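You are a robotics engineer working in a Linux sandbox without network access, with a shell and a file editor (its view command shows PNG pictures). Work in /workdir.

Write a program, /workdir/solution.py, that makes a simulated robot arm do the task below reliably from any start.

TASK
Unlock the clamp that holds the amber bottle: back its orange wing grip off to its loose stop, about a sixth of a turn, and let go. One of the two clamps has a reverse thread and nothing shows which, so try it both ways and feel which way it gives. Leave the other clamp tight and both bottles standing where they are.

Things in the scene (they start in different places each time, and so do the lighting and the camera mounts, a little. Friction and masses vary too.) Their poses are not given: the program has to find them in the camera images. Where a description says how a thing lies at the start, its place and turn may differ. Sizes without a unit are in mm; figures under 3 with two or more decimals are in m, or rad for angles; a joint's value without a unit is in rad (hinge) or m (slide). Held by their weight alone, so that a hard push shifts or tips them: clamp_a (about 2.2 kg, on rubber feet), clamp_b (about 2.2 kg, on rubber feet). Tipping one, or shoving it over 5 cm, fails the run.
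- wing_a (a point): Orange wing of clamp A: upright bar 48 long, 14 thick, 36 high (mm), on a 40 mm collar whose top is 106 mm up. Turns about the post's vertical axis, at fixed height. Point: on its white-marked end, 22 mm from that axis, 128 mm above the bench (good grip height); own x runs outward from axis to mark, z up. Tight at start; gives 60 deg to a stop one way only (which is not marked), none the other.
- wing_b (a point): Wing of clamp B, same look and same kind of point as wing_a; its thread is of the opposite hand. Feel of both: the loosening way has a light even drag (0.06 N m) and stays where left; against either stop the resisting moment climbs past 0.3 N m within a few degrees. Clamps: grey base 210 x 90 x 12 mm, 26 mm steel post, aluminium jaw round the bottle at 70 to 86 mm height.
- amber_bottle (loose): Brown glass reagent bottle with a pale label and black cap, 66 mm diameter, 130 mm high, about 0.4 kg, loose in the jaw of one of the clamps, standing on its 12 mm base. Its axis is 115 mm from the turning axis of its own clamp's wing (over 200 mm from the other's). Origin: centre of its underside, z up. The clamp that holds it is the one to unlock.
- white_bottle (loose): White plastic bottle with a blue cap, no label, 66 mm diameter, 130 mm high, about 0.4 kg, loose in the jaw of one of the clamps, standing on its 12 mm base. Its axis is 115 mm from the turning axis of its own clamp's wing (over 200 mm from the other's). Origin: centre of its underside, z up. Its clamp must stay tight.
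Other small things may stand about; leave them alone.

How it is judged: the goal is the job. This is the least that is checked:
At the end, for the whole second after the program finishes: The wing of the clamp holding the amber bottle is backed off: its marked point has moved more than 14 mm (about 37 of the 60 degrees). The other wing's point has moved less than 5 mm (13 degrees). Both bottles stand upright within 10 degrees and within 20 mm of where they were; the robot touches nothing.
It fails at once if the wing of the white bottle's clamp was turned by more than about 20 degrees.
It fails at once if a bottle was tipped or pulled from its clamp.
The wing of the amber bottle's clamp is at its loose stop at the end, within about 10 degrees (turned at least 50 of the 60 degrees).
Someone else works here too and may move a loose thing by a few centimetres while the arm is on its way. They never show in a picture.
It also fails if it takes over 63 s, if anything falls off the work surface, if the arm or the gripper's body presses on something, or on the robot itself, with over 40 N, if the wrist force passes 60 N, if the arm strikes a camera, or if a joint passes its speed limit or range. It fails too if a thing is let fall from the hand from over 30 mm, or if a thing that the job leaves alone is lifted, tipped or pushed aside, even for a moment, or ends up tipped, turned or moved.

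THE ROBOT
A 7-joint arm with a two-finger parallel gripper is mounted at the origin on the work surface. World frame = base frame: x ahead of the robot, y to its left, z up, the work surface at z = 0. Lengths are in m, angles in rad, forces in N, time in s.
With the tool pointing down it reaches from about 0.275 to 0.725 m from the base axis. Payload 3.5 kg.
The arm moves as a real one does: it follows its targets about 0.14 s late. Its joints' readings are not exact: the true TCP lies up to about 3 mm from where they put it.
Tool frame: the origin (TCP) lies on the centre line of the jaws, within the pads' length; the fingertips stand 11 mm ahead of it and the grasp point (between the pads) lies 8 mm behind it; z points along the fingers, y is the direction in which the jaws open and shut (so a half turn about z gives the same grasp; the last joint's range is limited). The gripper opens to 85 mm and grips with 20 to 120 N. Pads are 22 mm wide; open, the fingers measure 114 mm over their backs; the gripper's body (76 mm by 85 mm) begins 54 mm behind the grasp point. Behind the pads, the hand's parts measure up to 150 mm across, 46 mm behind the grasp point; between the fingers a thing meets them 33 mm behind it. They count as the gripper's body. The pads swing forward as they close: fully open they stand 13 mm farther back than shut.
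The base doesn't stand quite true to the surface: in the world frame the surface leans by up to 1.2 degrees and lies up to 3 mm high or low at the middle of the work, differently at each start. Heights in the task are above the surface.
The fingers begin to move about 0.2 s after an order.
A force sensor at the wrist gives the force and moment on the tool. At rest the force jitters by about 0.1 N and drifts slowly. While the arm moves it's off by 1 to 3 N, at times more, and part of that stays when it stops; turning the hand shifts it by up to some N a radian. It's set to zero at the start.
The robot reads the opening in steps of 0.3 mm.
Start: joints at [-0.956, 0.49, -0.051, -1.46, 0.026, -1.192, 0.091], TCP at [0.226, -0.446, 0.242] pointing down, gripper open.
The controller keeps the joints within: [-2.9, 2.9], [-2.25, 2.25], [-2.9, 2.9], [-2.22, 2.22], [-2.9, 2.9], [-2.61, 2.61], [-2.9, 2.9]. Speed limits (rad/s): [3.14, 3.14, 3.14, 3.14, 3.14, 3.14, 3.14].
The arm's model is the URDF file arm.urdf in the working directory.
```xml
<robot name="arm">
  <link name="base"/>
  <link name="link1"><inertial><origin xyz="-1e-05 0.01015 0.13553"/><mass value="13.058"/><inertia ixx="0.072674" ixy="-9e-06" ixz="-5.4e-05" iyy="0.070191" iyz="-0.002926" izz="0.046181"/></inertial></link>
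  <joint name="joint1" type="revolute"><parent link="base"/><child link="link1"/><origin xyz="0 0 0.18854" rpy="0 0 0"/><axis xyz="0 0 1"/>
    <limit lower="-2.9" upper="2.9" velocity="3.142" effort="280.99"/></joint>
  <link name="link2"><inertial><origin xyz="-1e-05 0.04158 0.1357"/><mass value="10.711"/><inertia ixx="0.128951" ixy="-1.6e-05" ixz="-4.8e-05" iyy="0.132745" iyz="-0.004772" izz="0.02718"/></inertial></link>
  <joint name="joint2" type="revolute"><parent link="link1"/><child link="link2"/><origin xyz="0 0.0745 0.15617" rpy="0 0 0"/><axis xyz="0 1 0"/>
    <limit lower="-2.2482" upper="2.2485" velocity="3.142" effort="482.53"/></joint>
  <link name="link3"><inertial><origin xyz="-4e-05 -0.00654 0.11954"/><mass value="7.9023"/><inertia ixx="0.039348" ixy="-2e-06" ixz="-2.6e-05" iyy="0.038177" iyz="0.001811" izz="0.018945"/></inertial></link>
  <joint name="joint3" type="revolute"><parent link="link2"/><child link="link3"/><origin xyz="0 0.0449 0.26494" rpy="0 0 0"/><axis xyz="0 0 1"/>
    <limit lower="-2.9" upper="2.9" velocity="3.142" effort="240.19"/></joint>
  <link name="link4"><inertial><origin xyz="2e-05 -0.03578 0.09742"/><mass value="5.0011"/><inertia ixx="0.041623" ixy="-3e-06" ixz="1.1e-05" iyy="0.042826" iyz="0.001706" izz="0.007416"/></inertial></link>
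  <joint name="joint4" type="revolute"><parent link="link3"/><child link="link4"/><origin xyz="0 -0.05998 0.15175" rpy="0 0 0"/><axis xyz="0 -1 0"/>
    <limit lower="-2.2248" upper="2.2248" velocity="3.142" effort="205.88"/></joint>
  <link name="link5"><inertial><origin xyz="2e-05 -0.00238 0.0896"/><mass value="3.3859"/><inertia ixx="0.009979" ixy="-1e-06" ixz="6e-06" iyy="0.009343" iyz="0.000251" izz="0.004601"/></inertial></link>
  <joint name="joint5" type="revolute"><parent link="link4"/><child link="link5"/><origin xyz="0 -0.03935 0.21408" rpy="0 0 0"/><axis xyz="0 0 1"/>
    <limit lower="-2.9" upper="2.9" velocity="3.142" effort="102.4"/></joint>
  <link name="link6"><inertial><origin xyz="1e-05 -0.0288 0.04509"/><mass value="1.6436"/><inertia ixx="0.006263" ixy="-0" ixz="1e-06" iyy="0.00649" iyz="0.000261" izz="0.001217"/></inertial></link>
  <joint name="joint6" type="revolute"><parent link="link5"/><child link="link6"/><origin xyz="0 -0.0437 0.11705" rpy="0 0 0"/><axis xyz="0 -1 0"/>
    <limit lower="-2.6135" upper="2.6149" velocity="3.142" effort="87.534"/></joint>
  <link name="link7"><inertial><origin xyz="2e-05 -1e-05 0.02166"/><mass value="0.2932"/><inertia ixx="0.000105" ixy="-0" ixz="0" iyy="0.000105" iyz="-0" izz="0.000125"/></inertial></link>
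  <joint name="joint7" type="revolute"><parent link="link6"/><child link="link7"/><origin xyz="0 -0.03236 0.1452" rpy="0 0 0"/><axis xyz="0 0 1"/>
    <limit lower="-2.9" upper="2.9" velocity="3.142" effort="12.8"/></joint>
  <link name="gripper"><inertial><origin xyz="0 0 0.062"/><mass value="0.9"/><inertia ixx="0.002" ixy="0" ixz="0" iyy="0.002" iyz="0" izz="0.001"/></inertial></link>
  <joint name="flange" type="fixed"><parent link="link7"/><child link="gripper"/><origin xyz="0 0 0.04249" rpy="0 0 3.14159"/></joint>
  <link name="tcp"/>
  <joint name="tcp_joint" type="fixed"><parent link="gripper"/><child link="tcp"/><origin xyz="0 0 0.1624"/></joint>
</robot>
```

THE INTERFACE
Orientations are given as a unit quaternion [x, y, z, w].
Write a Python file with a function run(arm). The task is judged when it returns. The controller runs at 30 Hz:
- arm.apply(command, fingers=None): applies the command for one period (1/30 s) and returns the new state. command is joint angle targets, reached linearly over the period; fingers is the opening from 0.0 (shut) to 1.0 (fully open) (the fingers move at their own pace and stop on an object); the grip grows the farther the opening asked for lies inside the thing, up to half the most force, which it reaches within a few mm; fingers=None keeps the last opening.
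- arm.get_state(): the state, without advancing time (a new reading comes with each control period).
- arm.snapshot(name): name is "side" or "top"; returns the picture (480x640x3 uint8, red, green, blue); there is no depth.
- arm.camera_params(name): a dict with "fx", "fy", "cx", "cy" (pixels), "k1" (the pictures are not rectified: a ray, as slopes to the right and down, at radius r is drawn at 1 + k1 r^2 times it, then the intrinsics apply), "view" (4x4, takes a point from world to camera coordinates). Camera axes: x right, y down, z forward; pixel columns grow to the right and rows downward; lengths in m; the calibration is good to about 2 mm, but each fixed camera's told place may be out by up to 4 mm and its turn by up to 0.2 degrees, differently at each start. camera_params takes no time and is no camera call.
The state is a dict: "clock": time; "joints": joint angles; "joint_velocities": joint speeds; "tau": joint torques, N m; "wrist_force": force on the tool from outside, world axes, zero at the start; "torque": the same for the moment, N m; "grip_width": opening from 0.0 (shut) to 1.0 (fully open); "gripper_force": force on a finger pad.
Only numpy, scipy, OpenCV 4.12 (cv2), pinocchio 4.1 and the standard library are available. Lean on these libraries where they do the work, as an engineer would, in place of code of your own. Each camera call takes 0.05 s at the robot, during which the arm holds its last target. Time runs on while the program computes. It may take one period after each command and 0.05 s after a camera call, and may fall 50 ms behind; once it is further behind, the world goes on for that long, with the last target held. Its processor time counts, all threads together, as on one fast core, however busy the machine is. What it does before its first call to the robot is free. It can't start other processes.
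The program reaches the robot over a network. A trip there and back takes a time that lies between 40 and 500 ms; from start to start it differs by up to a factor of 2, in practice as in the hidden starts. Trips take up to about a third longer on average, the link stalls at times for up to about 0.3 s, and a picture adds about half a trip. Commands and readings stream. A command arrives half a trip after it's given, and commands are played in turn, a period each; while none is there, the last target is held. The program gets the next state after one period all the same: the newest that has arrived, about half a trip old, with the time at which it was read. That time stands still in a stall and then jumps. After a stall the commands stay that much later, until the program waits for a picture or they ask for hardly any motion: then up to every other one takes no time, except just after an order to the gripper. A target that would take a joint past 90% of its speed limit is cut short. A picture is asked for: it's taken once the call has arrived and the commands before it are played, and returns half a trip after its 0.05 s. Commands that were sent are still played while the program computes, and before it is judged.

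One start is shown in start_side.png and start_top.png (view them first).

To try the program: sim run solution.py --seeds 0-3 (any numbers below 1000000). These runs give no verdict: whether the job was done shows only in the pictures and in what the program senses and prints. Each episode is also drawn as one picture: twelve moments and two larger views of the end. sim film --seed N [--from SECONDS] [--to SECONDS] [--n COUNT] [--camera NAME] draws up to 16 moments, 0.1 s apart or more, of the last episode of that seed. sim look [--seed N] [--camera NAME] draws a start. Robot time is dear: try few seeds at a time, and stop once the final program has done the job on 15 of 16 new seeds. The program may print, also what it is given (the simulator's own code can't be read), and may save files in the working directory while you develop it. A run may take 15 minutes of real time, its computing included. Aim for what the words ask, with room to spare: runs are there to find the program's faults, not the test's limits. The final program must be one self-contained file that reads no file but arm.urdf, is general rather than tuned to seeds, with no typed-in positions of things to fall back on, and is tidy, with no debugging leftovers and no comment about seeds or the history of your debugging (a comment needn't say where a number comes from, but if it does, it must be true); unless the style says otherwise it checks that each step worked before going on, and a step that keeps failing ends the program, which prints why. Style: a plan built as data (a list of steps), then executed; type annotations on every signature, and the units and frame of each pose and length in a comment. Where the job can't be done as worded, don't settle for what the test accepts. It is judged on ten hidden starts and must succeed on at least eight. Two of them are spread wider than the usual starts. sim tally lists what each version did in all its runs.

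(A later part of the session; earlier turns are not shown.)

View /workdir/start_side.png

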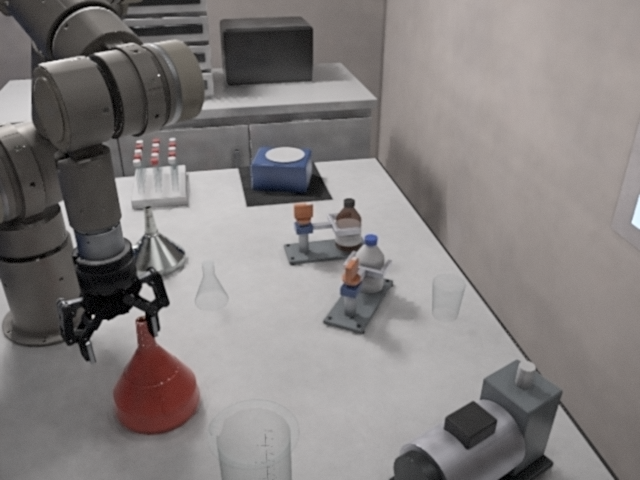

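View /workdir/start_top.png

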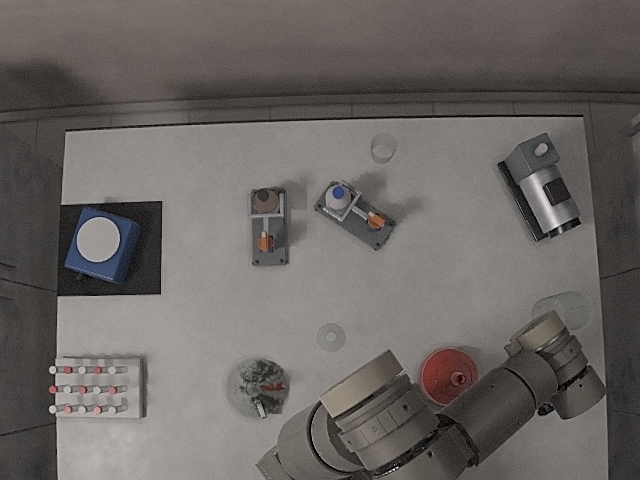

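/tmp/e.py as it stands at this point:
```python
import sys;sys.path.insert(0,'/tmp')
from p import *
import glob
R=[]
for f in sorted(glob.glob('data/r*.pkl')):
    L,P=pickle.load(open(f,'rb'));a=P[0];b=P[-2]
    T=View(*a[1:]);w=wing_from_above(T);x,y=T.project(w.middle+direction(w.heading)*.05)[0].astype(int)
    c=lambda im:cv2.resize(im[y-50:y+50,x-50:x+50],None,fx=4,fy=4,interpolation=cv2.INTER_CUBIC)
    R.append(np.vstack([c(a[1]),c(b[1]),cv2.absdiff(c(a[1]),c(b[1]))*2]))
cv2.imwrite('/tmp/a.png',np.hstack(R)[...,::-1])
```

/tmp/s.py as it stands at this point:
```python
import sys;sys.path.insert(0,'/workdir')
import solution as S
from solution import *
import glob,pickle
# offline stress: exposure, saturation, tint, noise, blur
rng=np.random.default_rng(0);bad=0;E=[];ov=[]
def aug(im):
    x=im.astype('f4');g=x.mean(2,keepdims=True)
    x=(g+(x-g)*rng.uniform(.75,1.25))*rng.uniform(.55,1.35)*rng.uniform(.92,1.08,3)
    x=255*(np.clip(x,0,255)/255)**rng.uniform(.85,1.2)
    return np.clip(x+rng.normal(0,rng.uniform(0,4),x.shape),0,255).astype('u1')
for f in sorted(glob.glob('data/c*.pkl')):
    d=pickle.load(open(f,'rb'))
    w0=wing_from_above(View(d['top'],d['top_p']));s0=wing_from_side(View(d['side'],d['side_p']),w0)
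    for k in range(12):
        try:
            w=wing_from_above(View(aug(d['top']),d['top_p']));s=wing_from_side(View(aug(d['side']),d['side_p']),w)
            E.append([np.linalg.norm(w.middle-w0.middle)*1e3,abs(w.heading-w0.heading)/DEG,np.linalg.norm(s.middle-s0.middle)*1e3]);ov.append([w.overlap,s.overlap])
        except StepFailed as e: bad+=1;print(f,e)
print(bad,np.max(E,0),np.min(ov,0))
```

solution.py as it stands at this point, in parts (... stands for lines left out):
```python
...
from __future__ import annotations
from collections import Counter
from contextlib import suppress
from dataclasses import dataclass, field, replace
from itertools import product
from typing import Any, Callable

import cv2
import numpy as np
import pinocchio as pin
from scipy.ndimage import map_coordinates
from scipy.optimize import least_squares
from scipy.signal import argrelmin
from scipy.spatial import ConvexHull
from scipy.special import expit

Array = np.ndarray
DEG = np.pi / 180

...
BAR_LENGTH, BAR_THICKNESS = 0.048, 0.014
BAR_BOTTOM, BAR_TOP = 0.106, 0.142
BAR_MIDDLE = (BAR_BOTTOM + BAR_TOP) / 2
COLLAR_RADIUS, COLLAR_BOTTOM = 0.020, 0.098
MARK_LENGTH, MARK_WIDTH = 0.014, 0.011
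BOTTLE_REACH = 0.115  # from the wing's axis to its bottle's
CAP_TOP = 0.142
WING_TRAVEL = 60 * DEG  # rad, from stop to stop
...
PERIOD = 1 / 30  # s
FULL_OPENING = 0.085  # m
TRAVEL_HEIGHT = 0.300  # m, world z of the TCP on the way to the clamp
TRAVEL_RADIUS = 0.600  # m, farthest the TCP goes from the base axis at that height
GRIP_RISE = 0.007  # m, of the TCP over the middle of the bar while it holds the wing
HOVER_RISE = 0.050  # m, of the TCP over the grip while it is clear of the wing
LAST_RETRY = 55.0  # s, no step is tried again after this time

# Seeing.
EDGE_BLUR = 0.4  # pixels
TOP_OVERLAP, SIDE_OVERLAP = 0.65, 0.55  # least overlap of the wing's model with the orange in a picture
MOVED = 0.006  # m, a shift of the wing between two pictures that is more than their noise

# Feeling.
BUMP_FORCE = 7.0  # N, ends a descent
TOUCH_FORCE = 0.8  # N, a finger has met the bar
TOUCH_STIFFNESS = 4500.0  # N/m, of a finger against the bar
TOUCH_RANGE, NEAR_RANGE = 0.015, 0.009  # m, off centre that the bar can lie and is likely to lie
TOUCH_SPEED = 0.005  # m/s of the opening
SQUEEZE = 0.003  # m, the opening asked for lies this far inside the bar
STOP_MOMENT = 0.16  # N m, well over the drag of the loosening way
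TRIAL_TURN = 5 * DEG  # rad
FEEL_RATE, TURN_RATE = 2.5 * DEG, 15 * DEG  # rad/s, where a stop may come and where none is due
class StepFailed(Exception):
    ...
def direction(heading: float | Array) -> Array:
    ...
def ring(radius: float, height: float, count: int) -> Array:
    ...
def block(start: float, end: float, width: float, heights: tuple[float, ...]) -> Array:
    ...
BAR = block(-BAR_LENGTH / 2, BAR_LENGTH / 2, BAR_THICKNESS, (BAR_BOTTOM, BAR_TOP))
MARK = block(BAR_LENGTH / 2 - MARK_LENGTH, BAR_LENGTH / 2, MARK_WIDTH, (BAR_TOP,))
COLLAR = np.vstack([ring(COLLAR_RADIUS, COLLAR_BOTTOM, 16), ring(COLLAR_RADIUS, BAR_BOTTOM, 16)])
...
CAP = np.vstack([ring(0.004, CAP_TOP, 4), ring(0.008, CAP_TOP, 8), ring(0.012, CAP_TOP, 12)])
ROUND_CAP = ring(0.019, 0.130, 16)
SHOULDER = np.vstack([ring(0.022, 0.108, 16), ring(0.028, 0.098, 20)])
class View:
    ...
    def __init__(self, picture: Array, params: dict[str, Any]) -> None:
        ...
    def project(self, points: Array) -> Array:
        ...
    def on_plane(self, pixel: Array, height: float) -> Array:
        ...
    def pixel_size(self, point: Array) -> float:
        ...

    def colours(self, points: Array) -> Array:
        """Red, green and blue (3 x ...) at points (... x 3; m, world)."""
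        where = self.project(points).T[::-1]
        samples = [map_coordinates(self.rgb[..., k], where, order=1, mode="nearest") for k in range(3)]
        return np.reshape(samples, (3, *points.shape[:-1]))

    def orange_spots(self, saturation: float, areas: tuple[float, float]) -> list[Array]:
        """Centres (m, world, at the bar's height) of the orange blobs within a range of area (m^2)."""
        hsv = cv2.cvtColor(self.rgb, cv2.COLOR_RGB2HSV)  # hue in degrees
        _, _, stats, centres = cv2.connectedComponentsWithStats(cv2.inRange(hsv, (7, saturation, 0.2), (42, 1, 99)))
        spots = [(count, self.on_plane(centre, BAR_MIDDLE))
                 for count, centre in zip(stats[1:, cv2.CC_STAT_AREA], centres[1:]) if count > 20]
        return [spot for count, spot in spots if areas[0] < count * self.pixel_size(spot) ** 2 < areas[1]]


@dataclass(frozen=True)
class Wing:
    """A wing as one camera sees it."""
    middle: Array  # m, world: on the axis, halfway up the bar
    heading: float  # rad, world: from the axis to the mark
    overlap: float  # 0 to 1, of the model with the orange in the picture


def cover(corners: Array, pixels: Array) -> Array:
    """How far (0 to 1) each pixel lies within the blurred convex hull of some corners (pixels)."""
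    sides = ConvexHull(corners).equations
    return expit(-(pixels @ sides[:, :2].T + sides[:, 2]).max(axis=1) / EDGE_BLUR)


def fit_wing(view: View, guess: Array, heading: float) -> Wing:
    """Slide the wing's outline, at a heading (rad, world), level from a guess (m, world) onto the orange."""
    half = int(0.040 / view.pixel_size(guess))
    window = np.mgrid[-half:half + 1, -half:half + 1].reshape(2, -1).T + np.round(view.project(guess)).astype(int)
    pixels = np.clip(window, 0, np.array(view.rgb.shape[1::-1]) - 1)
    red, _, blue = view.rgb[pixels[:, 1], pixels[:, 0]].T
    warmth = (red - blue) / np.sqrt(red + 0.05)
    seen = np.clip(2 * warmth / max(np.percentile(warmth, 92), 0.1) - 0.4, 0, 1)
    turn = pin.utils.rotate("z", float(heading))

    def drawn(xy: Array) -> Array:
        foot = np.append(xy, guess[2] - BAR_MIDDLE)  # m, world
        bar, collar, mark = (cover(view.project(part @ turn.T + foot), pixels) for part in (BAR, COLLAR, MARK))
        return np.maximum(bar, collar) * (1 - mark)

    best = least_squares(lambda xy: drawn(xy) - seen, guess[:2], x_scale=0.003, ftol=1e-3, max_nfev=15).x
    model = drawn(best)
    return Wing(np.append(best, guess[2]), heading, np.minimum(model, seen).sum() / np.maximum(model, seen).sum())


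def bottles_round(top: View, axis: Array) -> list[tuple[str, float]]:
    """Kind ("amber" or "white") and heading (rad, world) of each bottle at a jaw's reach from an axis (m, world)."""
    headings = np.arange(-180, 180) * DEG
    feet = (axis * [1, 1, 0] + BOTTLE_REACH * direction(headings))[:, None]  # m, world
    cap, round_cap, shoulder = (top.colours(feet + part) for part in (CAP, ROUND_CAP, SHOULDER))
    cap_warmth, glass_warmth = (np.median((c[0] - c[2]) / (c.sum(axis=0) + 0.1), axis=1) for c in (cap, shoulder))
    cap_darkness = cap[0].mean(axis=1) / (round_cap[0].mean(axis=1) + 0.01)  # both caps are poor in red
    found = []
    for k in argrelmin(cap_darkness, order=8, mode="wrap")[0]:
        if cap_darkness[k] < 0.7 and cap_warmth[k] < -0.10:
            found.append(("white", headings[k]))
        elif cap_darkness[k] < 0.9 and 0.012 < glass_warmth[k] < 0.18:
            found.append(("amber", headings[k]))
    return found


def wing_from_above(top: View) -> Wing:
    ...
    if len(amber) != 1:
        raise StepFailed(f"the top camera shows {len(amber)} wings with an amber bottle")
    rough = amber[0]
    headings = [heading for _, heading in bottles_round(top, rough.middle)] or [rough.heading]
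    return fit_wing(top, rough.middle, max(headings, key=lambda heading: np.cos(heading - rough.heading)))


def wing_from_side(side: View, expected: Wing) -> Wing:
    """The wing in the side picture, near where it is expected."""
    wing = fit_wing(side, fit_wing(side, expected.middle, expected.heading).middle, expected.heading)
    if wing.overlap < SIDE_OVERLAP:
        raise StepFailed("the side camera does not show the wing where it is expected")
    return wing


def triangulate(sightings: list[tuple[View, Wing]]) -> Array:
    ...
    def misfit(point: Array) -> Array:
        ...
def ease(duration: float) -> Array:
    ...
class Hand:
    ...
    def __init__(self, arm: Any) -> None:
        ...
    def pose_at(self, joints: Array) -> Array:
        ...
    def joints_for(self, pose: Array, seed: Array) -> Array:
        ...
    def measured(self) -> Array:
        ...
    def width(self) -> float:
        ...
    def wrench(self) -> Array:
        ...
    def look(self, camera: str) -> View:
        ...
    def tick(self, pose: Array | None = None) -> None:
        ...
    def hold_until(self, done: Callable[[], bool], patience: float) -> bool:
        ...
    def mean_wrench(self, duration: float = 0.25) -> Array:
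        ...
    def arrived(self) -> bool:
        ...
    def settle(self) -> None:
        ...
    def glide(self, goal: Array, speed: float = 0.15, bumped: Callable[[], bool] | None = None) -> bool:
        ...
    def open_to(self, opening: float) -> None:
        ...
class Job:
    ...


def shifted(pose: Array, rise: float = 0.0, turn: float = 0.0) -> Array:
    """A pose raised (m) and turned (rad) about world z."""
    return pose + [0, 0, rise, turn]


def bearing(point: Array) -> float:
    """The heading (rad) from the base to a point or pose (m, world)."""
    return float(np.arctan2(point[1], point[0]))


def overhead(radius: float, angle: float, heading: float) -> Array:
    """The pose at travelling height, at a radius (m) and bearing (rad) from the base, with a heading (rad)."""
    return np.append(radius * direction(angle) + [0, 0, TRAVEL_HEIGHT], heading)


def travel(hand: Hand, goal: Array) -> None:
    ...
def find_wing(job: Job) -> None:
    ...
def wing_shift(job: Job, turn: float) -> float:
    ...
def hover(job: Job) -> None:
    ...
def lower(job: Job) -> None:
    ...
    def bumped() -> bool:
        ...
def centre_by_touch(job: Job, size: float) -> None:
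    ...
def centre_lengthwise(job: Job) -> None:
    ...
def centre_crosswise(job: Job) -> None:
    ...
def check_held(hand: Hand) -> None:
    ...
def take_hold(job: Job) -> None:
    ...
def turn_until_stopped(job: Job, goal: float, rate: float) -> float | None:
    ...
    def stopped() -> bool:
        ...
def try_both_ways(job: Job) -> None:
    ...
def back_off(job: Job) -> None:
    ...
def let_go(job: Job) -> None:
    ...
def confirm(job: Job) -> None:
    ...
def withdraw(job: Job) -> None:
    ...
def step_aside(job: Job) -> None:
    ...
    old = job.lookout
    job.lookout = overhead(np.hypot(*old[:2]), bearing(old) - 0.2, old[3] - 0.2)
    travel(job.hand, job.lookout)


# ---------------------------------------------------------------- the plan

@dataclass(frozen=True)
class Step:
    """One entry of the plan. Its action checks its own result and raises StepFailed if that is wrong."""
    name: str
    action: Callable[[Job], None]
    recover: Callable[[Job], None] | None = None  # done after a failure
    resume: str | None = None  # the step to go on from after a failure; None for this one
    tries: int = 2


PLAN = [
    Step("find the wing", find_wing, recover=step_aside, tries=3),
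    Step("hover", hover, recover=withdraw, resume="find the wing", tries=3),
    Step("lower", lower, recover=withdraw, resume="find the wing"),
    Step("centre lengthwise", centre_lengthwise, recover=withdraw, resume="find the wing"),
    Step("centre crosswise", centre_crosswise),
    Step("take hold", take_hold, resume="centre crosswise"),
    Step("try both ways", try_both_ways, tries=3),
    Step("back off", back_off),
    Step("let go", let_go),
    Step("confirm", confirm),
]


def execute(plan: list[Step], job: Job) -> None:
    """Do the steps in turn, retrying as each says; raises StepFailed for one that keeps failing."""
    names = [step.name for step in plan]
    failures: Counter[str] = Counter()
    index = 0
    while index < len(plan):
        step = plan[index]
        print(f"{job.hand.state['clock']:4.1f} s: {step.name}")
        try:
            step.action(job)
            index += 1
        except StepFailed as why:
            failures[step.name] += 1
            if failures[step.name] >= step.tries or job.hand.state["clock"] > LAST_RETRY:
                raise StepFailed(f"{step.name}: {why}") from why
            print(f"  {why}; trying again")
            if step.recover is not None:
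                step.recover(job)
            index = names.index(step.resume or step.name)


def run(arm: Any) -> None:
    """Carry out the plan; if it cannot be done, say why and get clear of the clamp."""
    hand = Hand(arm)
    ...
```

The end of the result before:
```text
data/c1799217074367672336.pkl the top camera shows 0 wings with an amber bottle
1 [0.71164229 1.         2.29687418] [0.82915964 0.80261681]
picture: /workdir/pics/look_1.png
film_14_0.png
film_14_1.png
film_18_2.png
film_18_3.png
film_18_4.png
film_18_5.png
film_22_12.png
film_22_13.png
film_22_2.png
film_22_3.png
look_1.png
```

```bash
cd /workdir; cat > /tmp/e.py <<'E'
import cv2,glob,pickle,numpy as np
R=[]
for f in sorted(glob.glob('old/r*.pkl'))[2:]+sorted(glob.glob('data/r*.pkl'))[2:]:
    L,P=pickle.load(open(f,'rb'))
    g=lambda p:cv2.GaussianBlur(p[1],(0,0),1)
    R.append(np.clip(cv2.absdiff(g(P[0]),g(P[-2])).astype(int)*6,0,255).astype('u1')[60:,40:600])
cv2.imwrite('/tmp/a.png',np.vstack([np.hstack(R[:3]),np.hstack(R[3:6])])[...,::-1])
E
python /tmp/e.py; python /tmp/p.py data/r1799218033013114031.pkl
cat > /tmp/m.py <<'E'
import sys;sys.path.insert(0,'/workdir')
from solution import *
import glob,pickle
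def margins(top):
  for spot in top.orange_spots(0.36,(4e-4,18e-4)):
    w=fit_wing(top,spot,0.); axis=w.middle
    headings = np.arange(-180, 180) * DEG
    feet = (axis * [1, 1, 0] + BOTTLE_REACH * direction(headings))[:, None]
    cap, round_cap, shoulder = (top.colours(feet + part) for part in (CAP, ROUND_CAP, SHOULDER))
    cw, gw = (np.median((c[0] - c[2]) / (c.sum(axis=0) + 0.1), axis=1) for c in (cap, shoulder))
    dk = cap[0].mean(axis=1) / (round_cap[0].mean(axis=1) + 0.01)
    print(axis.round(2),[(int(headings[k]/DEG),round(float(dk[k]),2),round(float(cw[k]),3),round(float(gw[k]),3)) for k in argrelmin(dk,order=8,mode='wrap')[0] if dk[k]<.9 and (gw[k]>.004 or cw[k]<-.05)])
if __name__=='__main__':
  for f in sorted(glob.glob('data/c*.pkl')):
    d=pickle.load(open(f,'rb'));print(f);margins(View(d['top'],d['top_p']))
E
python /tmp/m.py
```

View /tmp/a.png

View /tmp/p0.png

View /workdir/pics/look_1.png

```text
data/c1799217064510238934.pkl
[0.53 0.16 0.12] [(-44, 0.48, -0.206, -0.006)]
[ 0.51 -0.1   0.12] [(2, 0.51, 0.017, 0.033)]
data/c1799217064547874901.pkl
[0.59 0.22 0.12] [(-31, 0.54, 0.014, 0.03)]
[ 0.49 -0.11  0.12] [(17, 0.45, -0.246, -0.015)]
[0.23 0.14 0.12] [(-134, 0.78, 0.008, 0.006), (-116, 0.69, 0.01, 0.009)]
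data/c1799217064737388155.pkl
[ 0.47 -0.09  0.12] [(40, 0.5, -0.241, -0.002)]
[0.4  0.34 0.12] [(9, 0.63, 0.025, 0.066)]
[0.22 0.14 0.12] [(-163, 0.87, 0.017, 0.016), (-123, 0.75, 0.016, 0.012)]
data/c1799217064938134515.pkl
[0.5  0.1  0.12] [(-50, 0.41, -0.236, -0.004)]
[ 0.4  -0.24  0.12] [(-52, 0.58, 0.033, 0.074)]
data/c1799217074197776646.pkl
[0.58 0.13 0.12] [(-29, 0.43, -0.241, -0.01)]
[ 0.49 -0.27  0.12] [(-24, 0.57, 0.019, 0.043), (-10, 0.9, 0.029, 0.004)]
data/c1799217074367672336.pkl
[ 0.52 -0.2   0.12] [(-7, 0.7, 0.023, 0.064), (7, 0.89, 0.062, 0.013)]
[0.44 0.16 0.12] [(-5, 0.55, -0.176, -0.002)]
data/c1799217074508402213.pkl
[ 0.51 -0.15  0.12] [(-28, 0.55, 0.018, 0.037)]
[0.43 0.15 0.12] [(25, 0.48, -0.245, -0.012)]
data/c1799217074661368657.pkl
[0.53 0.3  0.12] [(-29, 0.47, -0.239, -0.011)]
[ 0.47 -0.21  0.12] [(-28, 0.54, 0.023, 0.041)]
[0.23 0.14 0.12] [(-113, 0.73, 0.011, 0.013)]
data/c1799217081991907869.pkl
[ 0.64 -0.17  0.12] [(29, 0.46, -0.243, -0.014)]
[0.59 0.16 0.12] [(36, 0.56, 0.018, 0.044)]
data/c1799217083332077888.pkl
[0.6  0.21 0.12] [(-33, 0.54, -0.21, -0.014)]
[ 0.46 -0.16  0.12] [(7, 0.64, 0.017, 0.044)]
data/c1799217083365401311.pkl
[ 0.92 -0.37  0.12] [(-86, 0.78, -0.149, -0.004)]
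[ 0.58 -0.17  0.12] [(-18, 0.46, -0.22, -0.006)]
[0.42 0.22 0.12] [(-2, 0.49, 0.025, 0.059)]
data/c1799217083489004985.pkl
[0.59 0.11 0.12] [(-37, 0.5, -0.262, -0.01)]
[ 0.54 -0.24  0.12] [(-31, 0.53, 0.035, 0.076)]
[0.22 0.13 0.12] [(-115, 0.67, 0.012, 0.007)]
```

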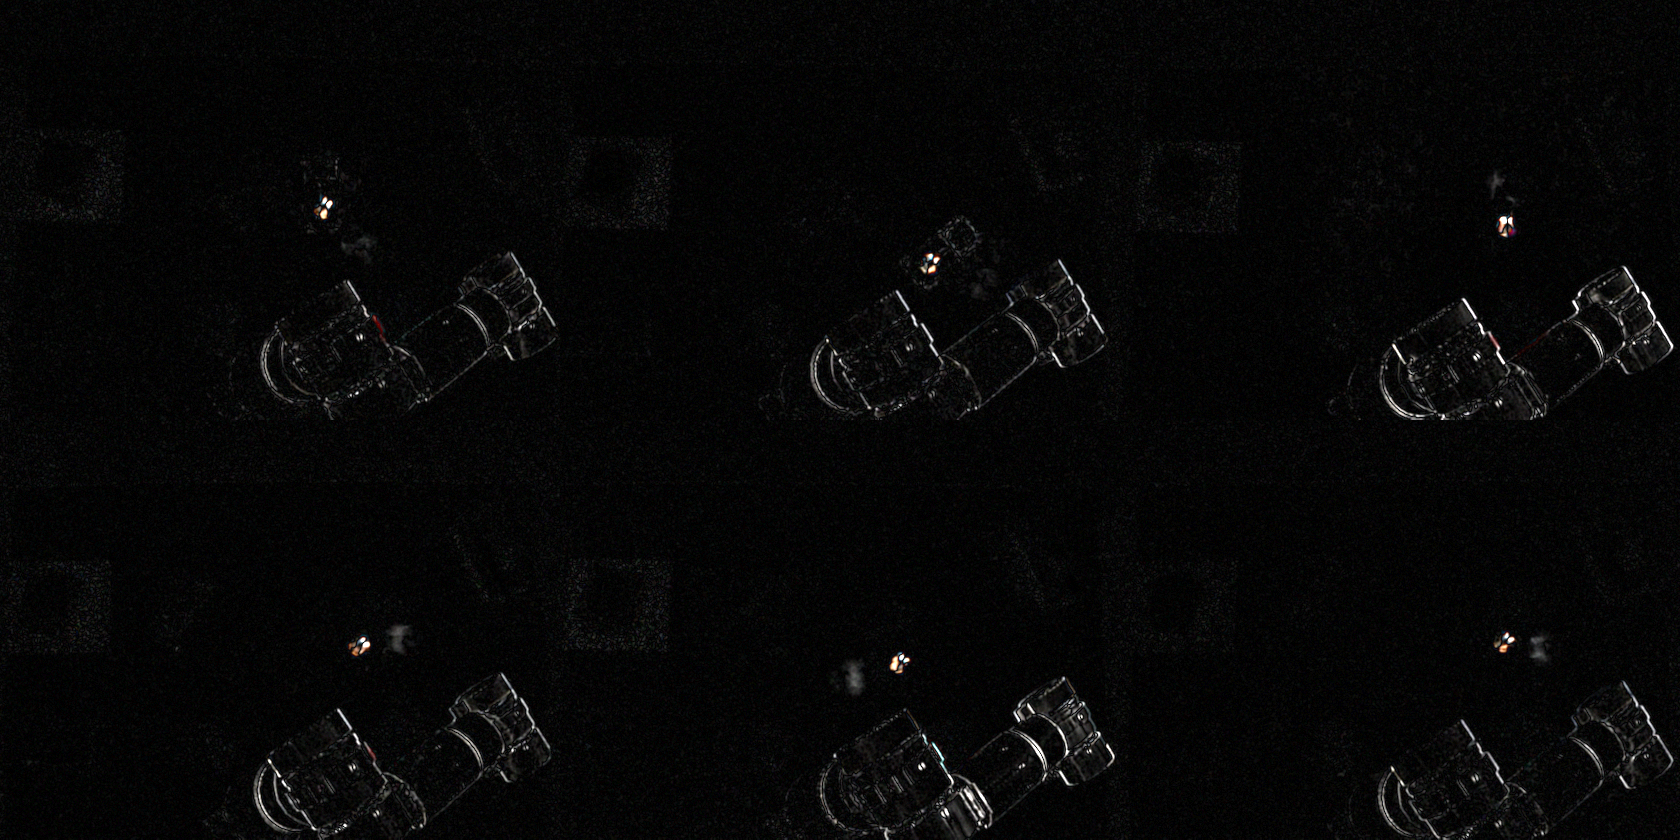

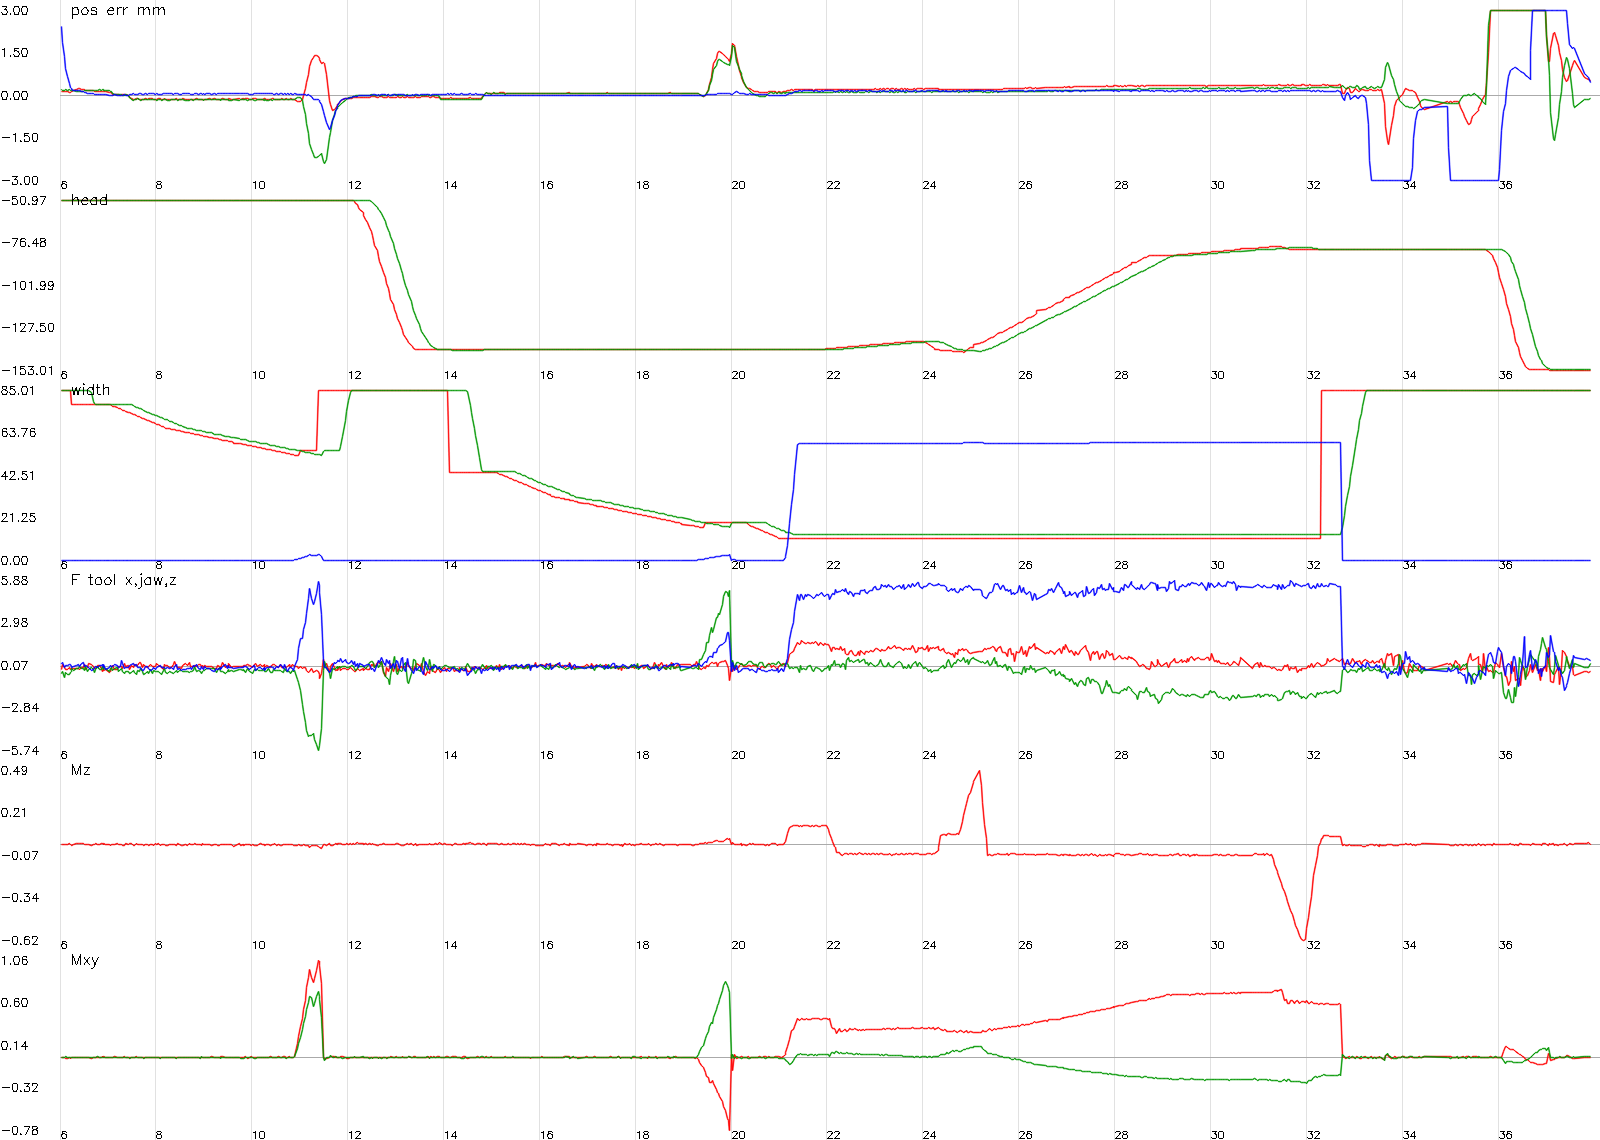

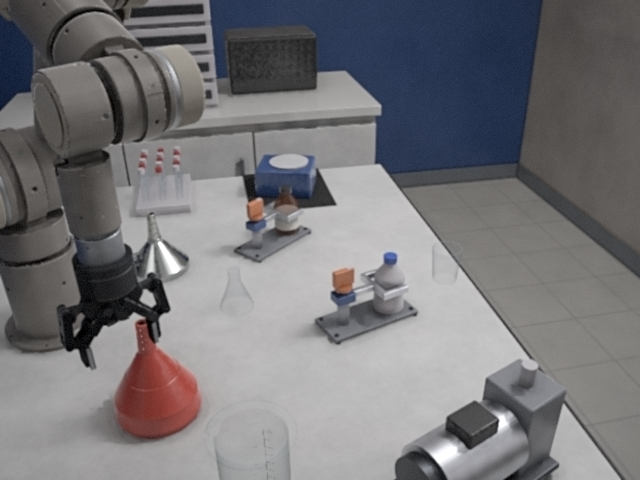

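```bash
cd /workdir; python - <<'E'
s=open('solution.py').read()
i=s.index("def bottles_round");j=s.index("def wing_from_side")
s=s[:i]+'''@dataclass(frozen=True)
class Bottle:
    """Something that looks like a bottle, a jaw's reach from a wing."""
    amber: bool
    heading: float  # rad, world: from the wing's axis to the bottle's
    contrast: float  # 0 to 1, of the cap against the shoulder


def bottles_round(top: View, axis: Array) -> list[Bottle]:
    """The blue caps, and the dark caps on brown glass, on the jaw's circle round an axis (m, world)."""
    headings = np.arange(-180, 180) * DEG
    feet = (axis * [1, 1, 0] + BOTTLE_REACH * direction(headings))[:, None]  # m, world
    cap, round_cap, shoulder = (top.colours(feet + part) for part in (CAP, ROUND_CAP, SHOULDER))
    cap_warmth, glass_warmth = (np.median((c[0] - c[2]) / (c.sum(axis=0) + 0.1), axis=1) for c in (cap, shoulder))
    blue, brown = cap_warmth < -0.08, (glass_warmth > 0.012) & (glass_warmth < 0.18)
    contrast = 1 - cap[0].mean(axis=1) / (round_cap[0].mean(axis=1) + 0.01)  # both caps are poor in red
    return [Bottle(not blue[k], headings[k], contrast[k]) for k in argrelmax(contrast, order=8, mode="wrap")[0]
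            if contrast[k] > 0.12 and (blue[k] or brown[k])]


def likelihood(clamp: tuple[Wing, Bottle]) -> float:
    """How much a wing and a bottle look like one clamp."""
    return clamp[0].overlap + 0.25 * clamp[1].contrast


def wing_from_above(top: View) -> Wing:
    """The wing of the amber bottle's clamp. A tight wing's mark points at its own bottle."""
    clamps = []
    for spot in top.orange_spots():
        axis = fit_wing(top, spot, bearing(spot)).middle
        pairs = [(fit_wing(top, axis, bottle.heading), bottle) for bottle in bottles_round(top, axis)]
        if pairs:
            clamps.append(max(pairs, key=likelihood))
    amber = [(wing, bottle) for wing, bottle in clamps if bottle.amber and wing.overlap > TOP_OVERLAP]
    if not amber:
        raise StepFailed("the top camera shows no wing with an amber bottle")
    wing, bottle = max(amber, key=likelihood)
    # Seen from the well-fitted axis, the cap gives the heading more exactly.
    bottle = max(bottles_round(top, wing.middle), key=lambda b: np.cos(b.heading - wing.heading), default=bottle)
    return fit_wing(top, wing.middle, bottle.heading)


'''+s[j:]
def rep(a,b):
    global s
    assert s.count(a)==1,a
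    s=s.replace(a,b)
rep("import argrelmin","import argrelmax")
rep('''    def orange_spots(self, saturation: float, areas: tuple[float, float]) -> list[Array]:
        """Centres (m, world, at the bar's height) of the orange blobs within a range of area (m^2)."""''','''    def orange_spots(self) -> list[Array]:
        """Centres (m, world, at the bar's height) of the orange blobs of about a wing's size."""''')
rep("(7, saturation, 0.2)","(7, 0.32, 0.2)")
rep("if areas[0] < count * self.pixel_size(spot) ** 2 < areas[1]]","if WING_AREA[0] < count * self.pixel_size(spot) ** 2 < WING_AREA[1]]")
rep("EDGE_BLUR = 0.4  # pixels\n","EDGE_BLUR = 0.4  # pixels\nWING_AREA = (4e-4, 20e-4)  # m^2, least and most orange that a wing shows from above\n")
rep("TOP_OVERLAP, SIDE_OVERLAP = 0.65, 0.55","TOP_OVERLAP, SIDE_OVERLAP = 0.70, 0.55")
b='''def bearing(point: Array) -> float:
    """The heading (rad) from the base to a point or pose (m, world)."""
    return float(np.arctan2(point[1], point[0]))


'''
rep(b,"");rep("def ring(",b+"def ring(")
open('solution.py','w').write(s)
E
python /tmp/s.py; mkdir -p looks; time (for i in $(seq 600 639); do p=$(sim look --seed $i --camera top | sed 's/.*: //'); mv $p looks/$i.png; done)
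cat > /tmp/l.py <<'E'
import sys;sys.path.insert(0,'/workdir')
from solution import *
import glob,pickle
p=pickle.load(open(sorted(glob.glob('data/c*.pkl'))[0],'rb'))['top_p'];R=[]
for f in sorted(glob.glob('looks/*.png'))+['start_top.png']:
    im=cv2.imread(f);T=View(im[...,::-1].copy(),p)
    o=[]
    for s in T.orange_spots():
        a=fit_wing(T,s,bearing(s)).middle
        o+=[('A' if b.amber else 'W')+'%.2f/%.2f'%(fit_wing(T,a,b.heading).overlap,b.contrast) for b in bottles_round(T,a)]+['|']
    try:
        w=wing_from_above(T);a,b=T.project(np.array([w.middle,w.middle+.115*direction(w.heading)])).astype(int)
        cv2.circle(im,tuple(a),14,(0,255,0),1);print(f,w.middle.round(2),round(w.heading/DEG),*o)
    except StepFailed as e: print(f,e,*o)
    R.append(cv2.resize(im[140:380,150:510],None,fx=.72,fy=.72,interpolation=cv2.INTER_AREA))
R.append(R[0]*0)
cv2.imwrite('/tmp/a.png',np.vstack([np.hstack(R[i*6:i*6+6]) for i in range(7)]))
E
python /tmp/l.py
```

View /tmp/a.png

```text
0 [0.74114479 1.         2.4450227 ] [0.82926749 0.79665684]
looks/600.png [ 0.43 -0.23  0.12] -33 W0.89/0.54 | A0.86/0.35 |
looks/601.png [0.47 0.14 0.12] 26 W0.87/0.54 | A0.84/0.36 |
looks/602.png [0.5  0.15 0.12] 0 A0.86/0.45 | W0.87/0.55 |
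looks/603.png [0.44 0.16 0.12] -2 W0.87/0.43 | A0.88/0.31 |
looks/604.png [0.37 0.31 0.12] -21 W0.88/0.55 | A0.88/0.27 |
looks/605.png [0.48 0.19 0.12] -23 A0.89/0.34 | W0.87/0.44 |
looks/606.png [ 0.36 -0.32  0.12] -37 W0.85/0.52 | A0.85/0.35 |
looks/607.png [0.48 0.22 0.12] -22 W0.89/0.42 | A0.88/0.28 |
looks/608.png [ 0.54 -0.16  0.12] -20 W0.86/0.41 | A0.89/0.22 |
looks/609.png [0.42 0.15 0.12] 8 W0.88/0.53 | A0.88/0.36 |
looks/610.png [0.49 0.12 0.12] -41 W0.87/0.47 | A0.87/0.48 |
looks/611.png [ 0.52 -0.23  0.12] -13 W0.82/0.45 | A0.84/0.35 |
looks/612.png [0.52 0.23 0.12] -30 A0.88/0.28 | W0.88/0.42 |
looks/613.png [ 0.43 -0.06  0.12] 26 W0.87/0.37 | A0.88/0.53 | |
looks/614.png [0.39 0.08 0.12] -40 A0.87/0.49 | W0.87/0.56 |
looks/615.png [ 0.44 -0.09  0.12] -21 W0.87/0.46 | A0.88/0.47 |
looks/616.png [0.6  0.24 0.12] -38 A0.88/0.35 | W0.85/0.41 |
looks/617.png [ 0.53 -0.21  0.12] 5 W0.88/0.42 | A0.87/0.25 A0.83/0.26 |
looks/618.png [ 0.58 -0.18  0.12] 31 W0.87/0.47 | A0.87/0.44 A0.82/0.16 |
looks/619.png [0.4  0.27 0.12] 18 W0.86/0.41 | A0.86/0.39 |
looks/620.png [0.46 0.3  0.12] -19 W0.87/0.44 | A0.84/0.24 |
looks/621.png [0.48 0.19 0.12] -19 A0.87/0.27 | W0.88/0.45 |
looks/622.png [0.51 0.06 0.12] 31 A0.87/0.38 | W0.87/0.44 |
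looks/623.png [0.36 0.31 0.12] 18 A0.75/0.16 W0.90/0.52 | A0.87/0.43 |
looks/624.png [0.34 0.24 0.12] 19 W0.87/0.52 | A0.87/0.38 |
looks/625.png [0.4  0.3  0.12] 42 W0.85/0.50 | A0.83/0.16 |
looks/626.png [0.42 0.22 0.12] -28 A0.87/0.29 | W0.85/0.59 |
looks/627.png [ 0.55 -0.14  0.12] 1 W0.86/0.35 | A0.87/0.32 |
looks/628.png [0.57 0.11 0.12] -6 A0.86/0.35 | W0.87/0.46 |
looks/629.png [ 0.53 -0.2   0.12] -18 W0.87/0.40 | A0.85/0.34 |
looks/630.png [ 0.54 -0.25  0.12] 24 W0.87/0.43 | A0.87/0.31 |
looks/631.png [0.56 0.09 0.12] 5 A0.88/0.41 | W0.87/0.44 |
looks/632.png [0.37 0.06 0.12] -10 W0.89/0.42 | A0.86/0.34 |
looks/633.png [ 0.38 -0.19  0.12] -28 W0.88/0.46 | A0.85/0.25 A0.72/0.18 |
looks/634.png [ 0.47 -0.12  0.12] 2 W0.85/0.54 | A0.87/0.44 | |
looks/635.png [ 0.41 -0.19  0.12] -24 W0.88/0.53 | A0.88/0.47 |
looks/636.png [ 0.43 -0.14  0.12] 4 | W0.87/0.52 | A0.88/0.53 |
looks/637.png [0.41 0.29 0.12] -36 W0.84/0.44 | A0.85/0.33 |
looks/638.png [0.32 0.27 0.12] 30 W0.88/0.56 | A0.88/0.46 |
looks/639.png [ 0.52 -0.3   0.12] -15 W0.88/0.46 | A0.87/0.34 |
start_top.png [0.57 0.15 0.12] 3 W0.87/0.49 | A0.88/0.37 |

real	4m46.083s
user	0m2.526s
sys	0m1.155s
```

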